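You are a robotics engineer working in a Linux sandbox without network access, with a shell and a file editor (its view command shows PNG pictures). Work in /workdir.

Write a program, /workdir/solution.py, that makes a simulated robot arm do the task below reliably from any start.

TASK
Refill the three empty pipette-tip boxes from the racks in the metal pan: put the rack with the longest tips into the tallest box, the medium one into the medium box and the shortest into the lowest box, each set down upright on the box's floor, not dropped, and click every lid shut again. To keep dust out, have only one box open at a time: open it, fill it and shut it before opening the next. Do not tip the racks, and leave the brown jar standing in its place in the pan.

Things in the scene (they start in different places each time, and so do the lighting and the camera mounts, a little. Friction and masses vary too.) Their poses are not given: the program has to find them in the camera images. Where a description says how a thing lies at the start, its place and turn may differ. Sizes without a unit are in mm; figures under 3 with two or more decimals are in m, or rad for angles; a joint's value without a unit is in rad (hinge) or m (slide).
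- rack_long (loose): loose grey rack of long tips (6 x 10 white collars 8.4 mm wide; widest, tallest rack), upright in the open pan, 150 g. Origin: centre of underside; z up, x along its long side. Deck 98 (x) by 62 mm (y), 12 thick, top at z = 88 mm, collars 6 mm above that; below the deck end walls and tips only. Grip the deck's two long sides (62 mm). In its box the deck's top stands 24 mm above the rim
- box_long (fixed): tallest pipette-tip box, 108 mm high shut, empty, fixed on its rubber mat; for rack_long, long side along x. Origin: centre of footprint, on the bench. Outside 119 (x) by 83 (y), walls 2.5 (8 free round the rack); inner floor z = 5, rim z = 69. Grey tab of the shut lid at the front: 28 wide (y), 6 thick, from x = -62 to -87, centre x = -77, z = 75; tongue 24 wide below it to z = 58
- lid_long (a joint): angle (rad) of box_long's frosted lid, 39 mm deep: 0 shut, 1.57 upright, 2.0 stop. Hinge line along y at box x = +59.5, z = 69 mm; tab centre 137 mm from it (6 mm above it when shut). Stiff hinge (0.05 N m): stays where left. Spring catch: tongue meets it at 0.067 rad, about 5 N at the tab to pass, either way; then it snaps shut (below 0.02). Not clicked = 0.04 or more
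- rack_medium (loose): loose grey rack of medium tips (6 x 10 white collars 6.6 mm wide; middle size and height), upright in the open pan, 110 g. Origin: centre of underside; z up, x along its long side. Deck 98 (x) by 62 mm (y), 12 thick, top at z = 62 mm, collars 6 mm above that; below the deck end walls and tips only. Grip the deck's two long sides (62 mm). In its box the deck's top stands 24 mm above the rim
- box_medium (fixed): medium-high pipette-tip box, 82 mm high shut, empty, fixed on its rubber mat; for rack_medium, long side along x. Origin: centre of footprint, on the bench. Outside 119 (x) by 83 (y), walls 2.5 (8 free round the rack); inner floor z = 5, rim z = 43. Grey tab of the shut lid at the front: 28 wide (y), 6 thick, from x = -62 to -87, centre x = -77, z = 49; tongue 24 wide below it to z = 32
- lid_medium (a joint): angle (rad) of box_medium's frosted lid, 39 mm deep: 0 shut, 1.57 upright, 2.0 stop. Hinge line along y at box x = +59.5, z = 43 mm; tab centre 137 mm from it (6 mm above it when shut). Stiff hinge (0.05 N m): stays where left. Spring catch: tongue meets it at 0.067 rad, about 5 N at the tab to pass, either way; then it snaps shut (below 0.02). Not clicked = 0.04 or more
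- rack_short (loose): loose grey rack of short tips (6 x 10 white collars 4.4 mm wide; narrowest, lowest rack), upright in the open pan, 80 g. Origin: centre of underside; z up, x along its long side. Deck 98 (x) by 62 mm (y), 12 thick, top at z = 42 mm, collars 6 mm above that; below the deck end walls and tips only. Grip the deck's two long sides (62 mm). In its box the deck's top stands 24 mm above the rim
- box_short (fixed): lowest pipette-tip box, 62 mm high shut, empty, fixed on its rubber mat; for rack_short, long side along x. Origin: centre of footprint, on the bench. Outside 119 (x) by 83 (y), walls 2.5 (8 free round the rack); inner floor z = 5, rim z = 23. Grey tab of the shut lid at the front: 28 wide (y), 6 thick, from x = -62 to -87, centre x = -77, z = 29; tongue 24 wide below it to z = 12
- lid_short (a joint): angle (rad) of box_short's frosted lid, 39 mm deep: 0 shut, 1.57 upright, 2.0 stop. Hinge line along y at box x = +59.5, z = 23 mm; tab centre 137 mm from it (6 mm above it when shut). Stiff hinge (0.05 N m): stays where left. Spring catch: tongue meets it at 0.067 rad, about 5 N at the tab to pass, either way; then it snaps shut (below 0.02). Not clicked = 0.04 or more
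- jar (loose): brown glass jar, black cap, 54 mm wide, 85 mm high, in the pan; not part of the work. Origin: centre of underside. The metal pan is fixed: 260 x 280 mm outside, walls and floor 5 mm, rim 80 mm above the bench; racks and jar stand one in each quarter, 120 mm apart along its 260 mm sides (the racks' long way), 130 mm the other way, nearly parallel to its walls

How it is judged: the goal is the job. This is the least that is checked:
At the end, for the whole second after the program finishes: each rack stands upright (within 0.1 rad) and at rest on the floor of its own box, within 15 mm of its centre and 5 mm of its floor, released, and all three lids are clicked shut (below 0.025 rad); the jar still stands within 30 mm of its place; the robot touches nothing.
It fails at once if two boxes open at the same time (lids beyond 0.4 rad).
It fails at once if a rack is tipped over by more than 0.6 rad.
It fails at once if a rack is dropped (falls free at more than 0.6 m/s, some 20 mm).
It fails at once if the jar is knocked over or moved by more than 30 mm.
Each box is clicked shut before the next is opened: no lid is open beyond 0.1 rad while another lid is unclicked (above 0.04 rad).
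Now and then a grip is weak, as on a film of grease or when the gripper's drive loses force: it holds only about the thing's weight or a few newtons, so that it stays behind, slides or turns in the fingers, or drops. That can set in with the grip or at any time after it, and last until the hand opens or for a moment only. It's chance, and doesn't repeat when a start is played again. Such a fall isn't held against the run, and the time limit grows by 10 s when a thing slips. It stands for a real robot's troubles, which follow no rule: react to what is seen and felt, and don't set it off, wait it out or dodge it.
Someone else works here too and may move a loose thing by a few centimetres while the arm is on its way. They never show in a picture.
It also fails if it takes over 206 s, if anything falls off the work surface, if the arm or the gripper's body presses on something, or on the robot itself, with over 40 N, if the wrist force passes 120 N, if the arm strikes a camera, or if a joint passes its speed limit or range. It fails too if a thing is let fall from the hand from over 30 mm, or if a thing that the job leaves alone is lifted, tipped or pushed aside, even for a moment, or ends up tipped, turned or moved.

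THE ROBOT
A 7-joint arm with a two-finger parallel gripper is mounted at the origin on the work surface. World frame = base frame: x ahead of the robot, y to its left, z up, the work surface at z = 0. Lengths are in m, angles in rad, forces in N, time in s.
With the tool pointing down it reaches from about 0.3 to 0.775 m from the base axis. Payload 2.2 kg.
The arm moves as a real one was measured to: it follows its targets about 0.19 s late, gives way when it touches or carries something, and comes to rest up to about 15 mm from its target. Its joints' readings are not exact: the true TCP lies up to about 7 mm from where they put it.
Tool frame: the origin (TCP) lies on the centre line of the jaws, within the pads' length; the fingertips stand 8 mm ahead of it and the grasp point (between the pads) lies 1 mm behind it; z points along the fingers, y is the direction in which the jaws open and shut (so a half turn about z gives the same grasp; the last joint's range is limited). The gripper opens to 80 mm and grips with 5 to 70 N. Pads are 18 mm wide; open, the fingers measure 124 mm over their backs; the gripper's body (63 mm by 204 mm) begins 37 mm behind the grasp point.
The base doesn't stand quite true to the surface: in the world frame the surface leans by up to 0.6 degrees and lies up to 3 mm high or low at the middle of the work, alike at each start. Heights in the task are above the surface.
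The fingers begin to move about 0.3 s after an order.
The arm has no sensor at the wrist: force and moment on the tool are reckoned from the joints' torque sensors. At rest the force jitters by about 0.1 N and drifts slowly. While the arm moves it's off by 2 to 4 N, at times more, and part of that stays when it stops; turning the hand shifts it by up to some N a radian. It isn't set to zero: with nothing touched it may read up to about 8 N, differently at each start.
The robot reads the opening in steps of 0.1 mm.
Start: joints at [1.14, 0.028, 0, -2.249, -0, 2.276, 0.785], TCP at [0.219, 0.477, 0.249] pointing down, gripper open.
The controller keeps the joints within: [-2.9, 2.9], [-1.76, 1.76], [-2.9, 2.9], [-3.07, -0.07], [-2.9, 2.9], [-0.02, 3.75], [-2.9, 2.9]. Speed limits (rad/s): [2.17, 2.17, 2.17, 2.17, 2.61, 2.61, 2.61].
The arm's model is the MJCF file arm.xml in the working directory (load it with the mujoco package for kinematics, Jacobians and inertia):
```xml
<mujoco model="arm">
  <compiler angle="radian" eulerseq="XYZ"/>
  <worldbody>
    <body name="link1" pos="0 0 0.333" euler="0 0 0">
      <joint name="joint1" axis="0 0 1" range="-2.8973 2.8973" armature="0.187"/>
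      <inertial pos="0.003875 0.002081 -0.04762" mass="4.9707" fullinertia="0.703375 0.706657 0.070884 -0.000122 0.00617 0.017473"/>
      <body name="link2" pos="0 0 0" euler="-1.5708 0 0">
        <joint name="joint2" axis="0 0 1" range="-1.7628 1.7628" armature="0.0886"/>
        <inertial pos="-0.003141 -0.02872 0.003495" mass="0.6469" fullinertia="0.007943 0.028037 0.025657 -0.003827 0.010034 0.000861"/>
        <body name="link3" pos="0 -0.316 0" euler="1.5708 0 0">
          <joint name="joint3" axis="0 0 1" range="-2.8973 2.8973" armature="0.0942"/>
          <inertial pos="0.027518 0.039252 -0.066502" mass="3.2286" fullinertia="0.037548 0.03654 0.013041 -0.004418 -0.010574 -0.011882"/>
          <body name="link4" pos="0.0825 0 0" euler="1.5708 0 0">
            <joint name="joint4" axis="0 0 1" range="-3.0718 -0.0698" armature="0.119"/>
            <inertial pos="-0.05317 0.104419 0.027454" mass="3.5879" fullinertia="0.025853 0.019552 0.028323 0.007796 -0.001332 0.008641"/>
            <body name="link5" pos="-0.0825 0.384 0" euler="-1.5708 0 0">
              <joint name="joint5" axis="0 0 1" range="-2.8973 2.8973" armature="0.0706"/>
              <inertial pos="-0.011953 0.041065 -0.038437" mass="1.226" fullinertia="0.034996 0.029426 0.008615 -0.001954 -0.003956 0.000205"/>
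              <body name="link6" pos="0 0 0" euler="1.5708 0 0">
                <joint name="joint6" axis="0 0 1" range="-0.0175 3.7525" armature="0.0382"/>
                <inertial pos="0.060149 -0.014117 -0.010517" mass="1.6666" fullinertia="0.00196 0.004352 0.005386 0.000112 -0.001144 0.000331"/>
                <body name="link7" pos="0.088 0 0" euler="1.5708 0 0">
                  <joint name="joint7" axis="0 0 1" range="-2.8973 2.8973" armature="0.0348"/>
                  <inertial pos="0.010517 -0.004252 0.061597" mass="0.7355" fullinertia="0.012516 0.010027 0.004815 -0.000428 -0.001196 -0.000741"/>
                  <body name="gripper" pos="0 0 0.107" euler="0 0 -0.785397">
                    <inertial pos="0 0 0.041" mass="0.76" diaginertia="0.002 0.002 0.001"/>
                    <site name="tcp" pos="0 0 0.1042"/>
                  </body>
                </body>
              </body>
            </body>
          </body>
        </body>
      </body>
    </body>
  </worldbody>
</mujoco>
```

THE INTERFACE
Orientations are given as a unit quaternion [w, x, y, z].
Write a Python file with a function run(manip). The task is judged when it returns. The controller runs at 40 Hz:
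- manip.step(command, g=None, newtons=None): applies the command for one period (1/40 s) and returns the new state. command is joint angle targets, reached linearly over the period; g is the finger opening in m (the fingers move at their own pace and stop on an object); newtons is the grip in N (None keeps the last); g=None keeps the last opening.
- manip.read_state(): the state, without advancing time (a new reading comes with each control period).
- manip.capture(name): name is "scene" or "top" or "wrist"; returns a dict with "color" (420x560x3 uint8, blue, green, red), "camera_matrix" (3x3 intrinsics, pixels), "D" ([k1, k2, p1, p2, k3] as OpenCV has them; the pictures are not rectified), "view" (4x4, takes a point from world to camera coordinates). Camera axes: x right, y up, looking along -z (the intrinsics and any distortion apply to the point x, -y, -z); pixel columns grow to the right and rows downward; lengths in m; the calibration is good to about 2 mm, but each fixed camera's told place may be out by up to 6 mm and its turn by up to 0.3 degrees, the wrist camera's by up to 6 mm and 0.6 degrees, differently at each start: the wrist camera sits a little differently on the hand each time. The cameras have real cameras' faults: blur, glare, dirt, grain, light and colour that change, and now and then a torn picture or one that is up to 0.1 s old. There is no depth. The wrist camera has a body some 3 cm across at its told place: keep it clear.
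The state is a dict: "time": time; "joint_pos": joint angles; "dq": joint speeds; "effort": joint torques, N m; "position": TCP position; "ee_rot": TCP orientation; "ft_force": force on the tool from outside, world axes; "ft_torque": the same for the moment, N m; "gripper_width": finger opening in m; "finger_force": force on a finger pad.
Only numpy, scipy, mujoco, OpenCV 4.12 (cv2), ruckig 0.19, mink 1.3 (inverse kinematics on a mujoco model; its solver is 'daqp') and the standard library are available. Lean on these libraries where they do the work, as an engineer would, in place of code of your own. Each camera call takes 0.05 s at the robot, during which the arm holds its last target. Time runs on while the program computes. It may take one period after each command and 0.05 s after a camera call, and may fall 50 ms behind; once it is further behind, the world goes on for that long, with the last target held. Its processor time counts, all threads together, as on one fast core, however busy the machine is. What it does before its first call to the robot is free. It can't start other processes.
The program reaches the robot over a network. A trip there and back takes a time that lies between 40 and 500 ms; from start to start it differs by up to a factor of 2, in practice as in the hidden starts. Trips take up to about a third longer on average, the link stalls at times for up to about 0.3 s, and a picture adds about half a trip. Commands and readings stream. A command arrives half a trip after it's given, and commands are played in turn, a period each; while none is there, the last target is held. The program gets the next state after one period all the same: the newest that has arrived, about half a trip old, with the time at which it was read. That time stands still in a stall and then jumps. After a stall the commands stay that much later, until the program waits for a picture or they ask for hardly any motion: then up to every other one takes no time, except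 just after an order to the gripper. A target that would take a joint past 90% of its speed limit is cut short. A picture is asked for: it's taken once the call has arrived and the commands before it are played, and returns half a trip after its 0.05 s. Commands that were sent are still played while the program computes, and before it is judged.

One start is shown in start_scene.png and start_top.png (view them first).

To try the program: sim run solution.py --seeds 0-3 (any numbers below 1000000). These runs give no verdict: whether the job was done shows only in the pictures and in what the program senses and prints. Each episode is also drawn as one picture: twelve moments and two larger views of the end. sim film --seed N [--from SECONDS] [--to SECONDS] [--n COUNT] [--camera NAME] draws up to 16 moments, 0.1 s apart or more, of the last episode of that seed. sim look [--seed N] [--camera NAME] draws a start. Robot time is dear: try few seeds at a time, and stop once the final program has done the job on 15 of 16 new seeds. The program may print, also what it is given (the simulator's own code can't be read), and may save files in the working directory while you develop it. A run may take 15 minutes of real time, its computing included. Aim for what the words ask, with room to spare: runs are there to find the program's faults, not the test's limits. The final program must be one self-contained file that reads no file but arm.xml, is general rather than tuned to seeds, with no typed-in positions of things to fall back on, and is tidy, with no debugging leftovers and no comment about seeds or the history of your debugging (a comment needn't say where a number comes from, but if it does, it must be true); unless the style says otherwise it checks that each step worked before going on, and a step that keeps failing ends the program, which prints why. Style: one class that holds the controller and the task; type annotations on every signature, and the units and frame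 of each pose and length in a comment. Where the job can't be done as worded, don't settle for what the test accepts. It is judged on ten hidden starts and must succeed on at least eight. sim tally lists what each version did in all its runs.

```bash
cd /workdir; ls -la; sim --help; nproc; python -V
```

View /workdir/start_scene.png

View /workdir/start_top.png

```text
total 604
drwxr-xr-x  3 agent agent   4096 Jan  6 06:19 .
drwxr-xr-x 23 root  root    4096 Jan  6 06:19 ..
-rw-r--r--  1 agent agent   2543 Jan  1  1970 arm.xml
drwxr-xr-x  2 agent agent   4096 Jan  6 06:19 pics
-rw-r--r--  1 agent agent 290070 Jan  1  1970 start_scene.png
-rw-r--r--  1 agent agent 309593 Jan  1  1970 start_top.png
usage: sim [-h] {run,look,film,tally} ...

positional arguments:
  {run,look,film,tally}

options:
  -h, --help            show this help message and exit
4
Python 3.13.15
```

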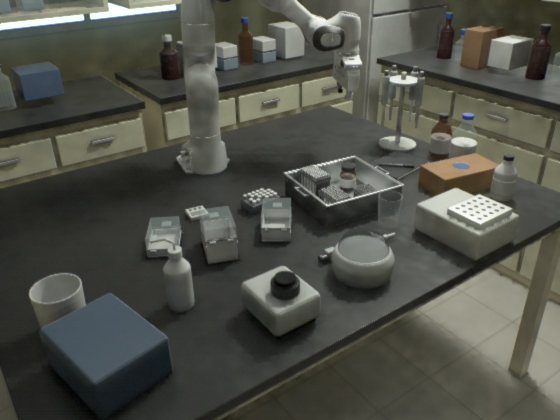

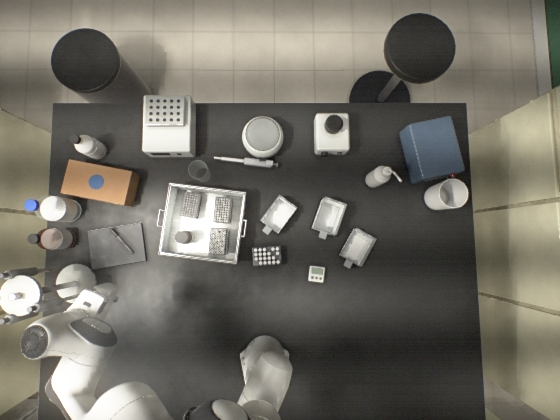

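```bash
cd /workdir; for c in run look film tally; do sim $c --help; done; ls pics; for s in 1 2 3 4 5 6; do sim look --seed $s --camera top; done; sim look --seed 1 --camera wrist; ls pics; pip list 2>/dev/null
```

```text
usage: sim run [-h] [--seeds SEEDS] [--film] program

positional arguments:
  program

options:
  -h, --help     show this help message and exit
  --seeds SEEDS
  --film
usage: sim look [-h] [--seed SEED] [--camera CAMERA]

options:
  -h, --help       show this help message and exit
  --seed SEED
  --camera CAMERA
usage: sim film [-h] [--seed SEED] [--from START] [--to STOP] [--n N]
                [--camera CAMERA]

options:
  -h, --help       show this help message and exit
  --seed SEED
  --from START
  --to STOP
  --n N
  --camera CAMERA
usage: sim tally [-h] [program]

positional arguments:
  program

options:
  -h, --help  show this help message and exit
picture: /workdir/pics/look_1.png
picture: /workdir/pics/look_2.png
picture: /workdir/pics/look_3.png
picture: /workdir/pics/look_4.png
picture: /workdir/pics/look_5.png
picture: /workdir/pics/look_6.png
picture: /workdir/pics/look_7.png
look_1.png
look_2.png
look_3.png
look_4.png
look_5.png
look_6.png
look_7.png
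```

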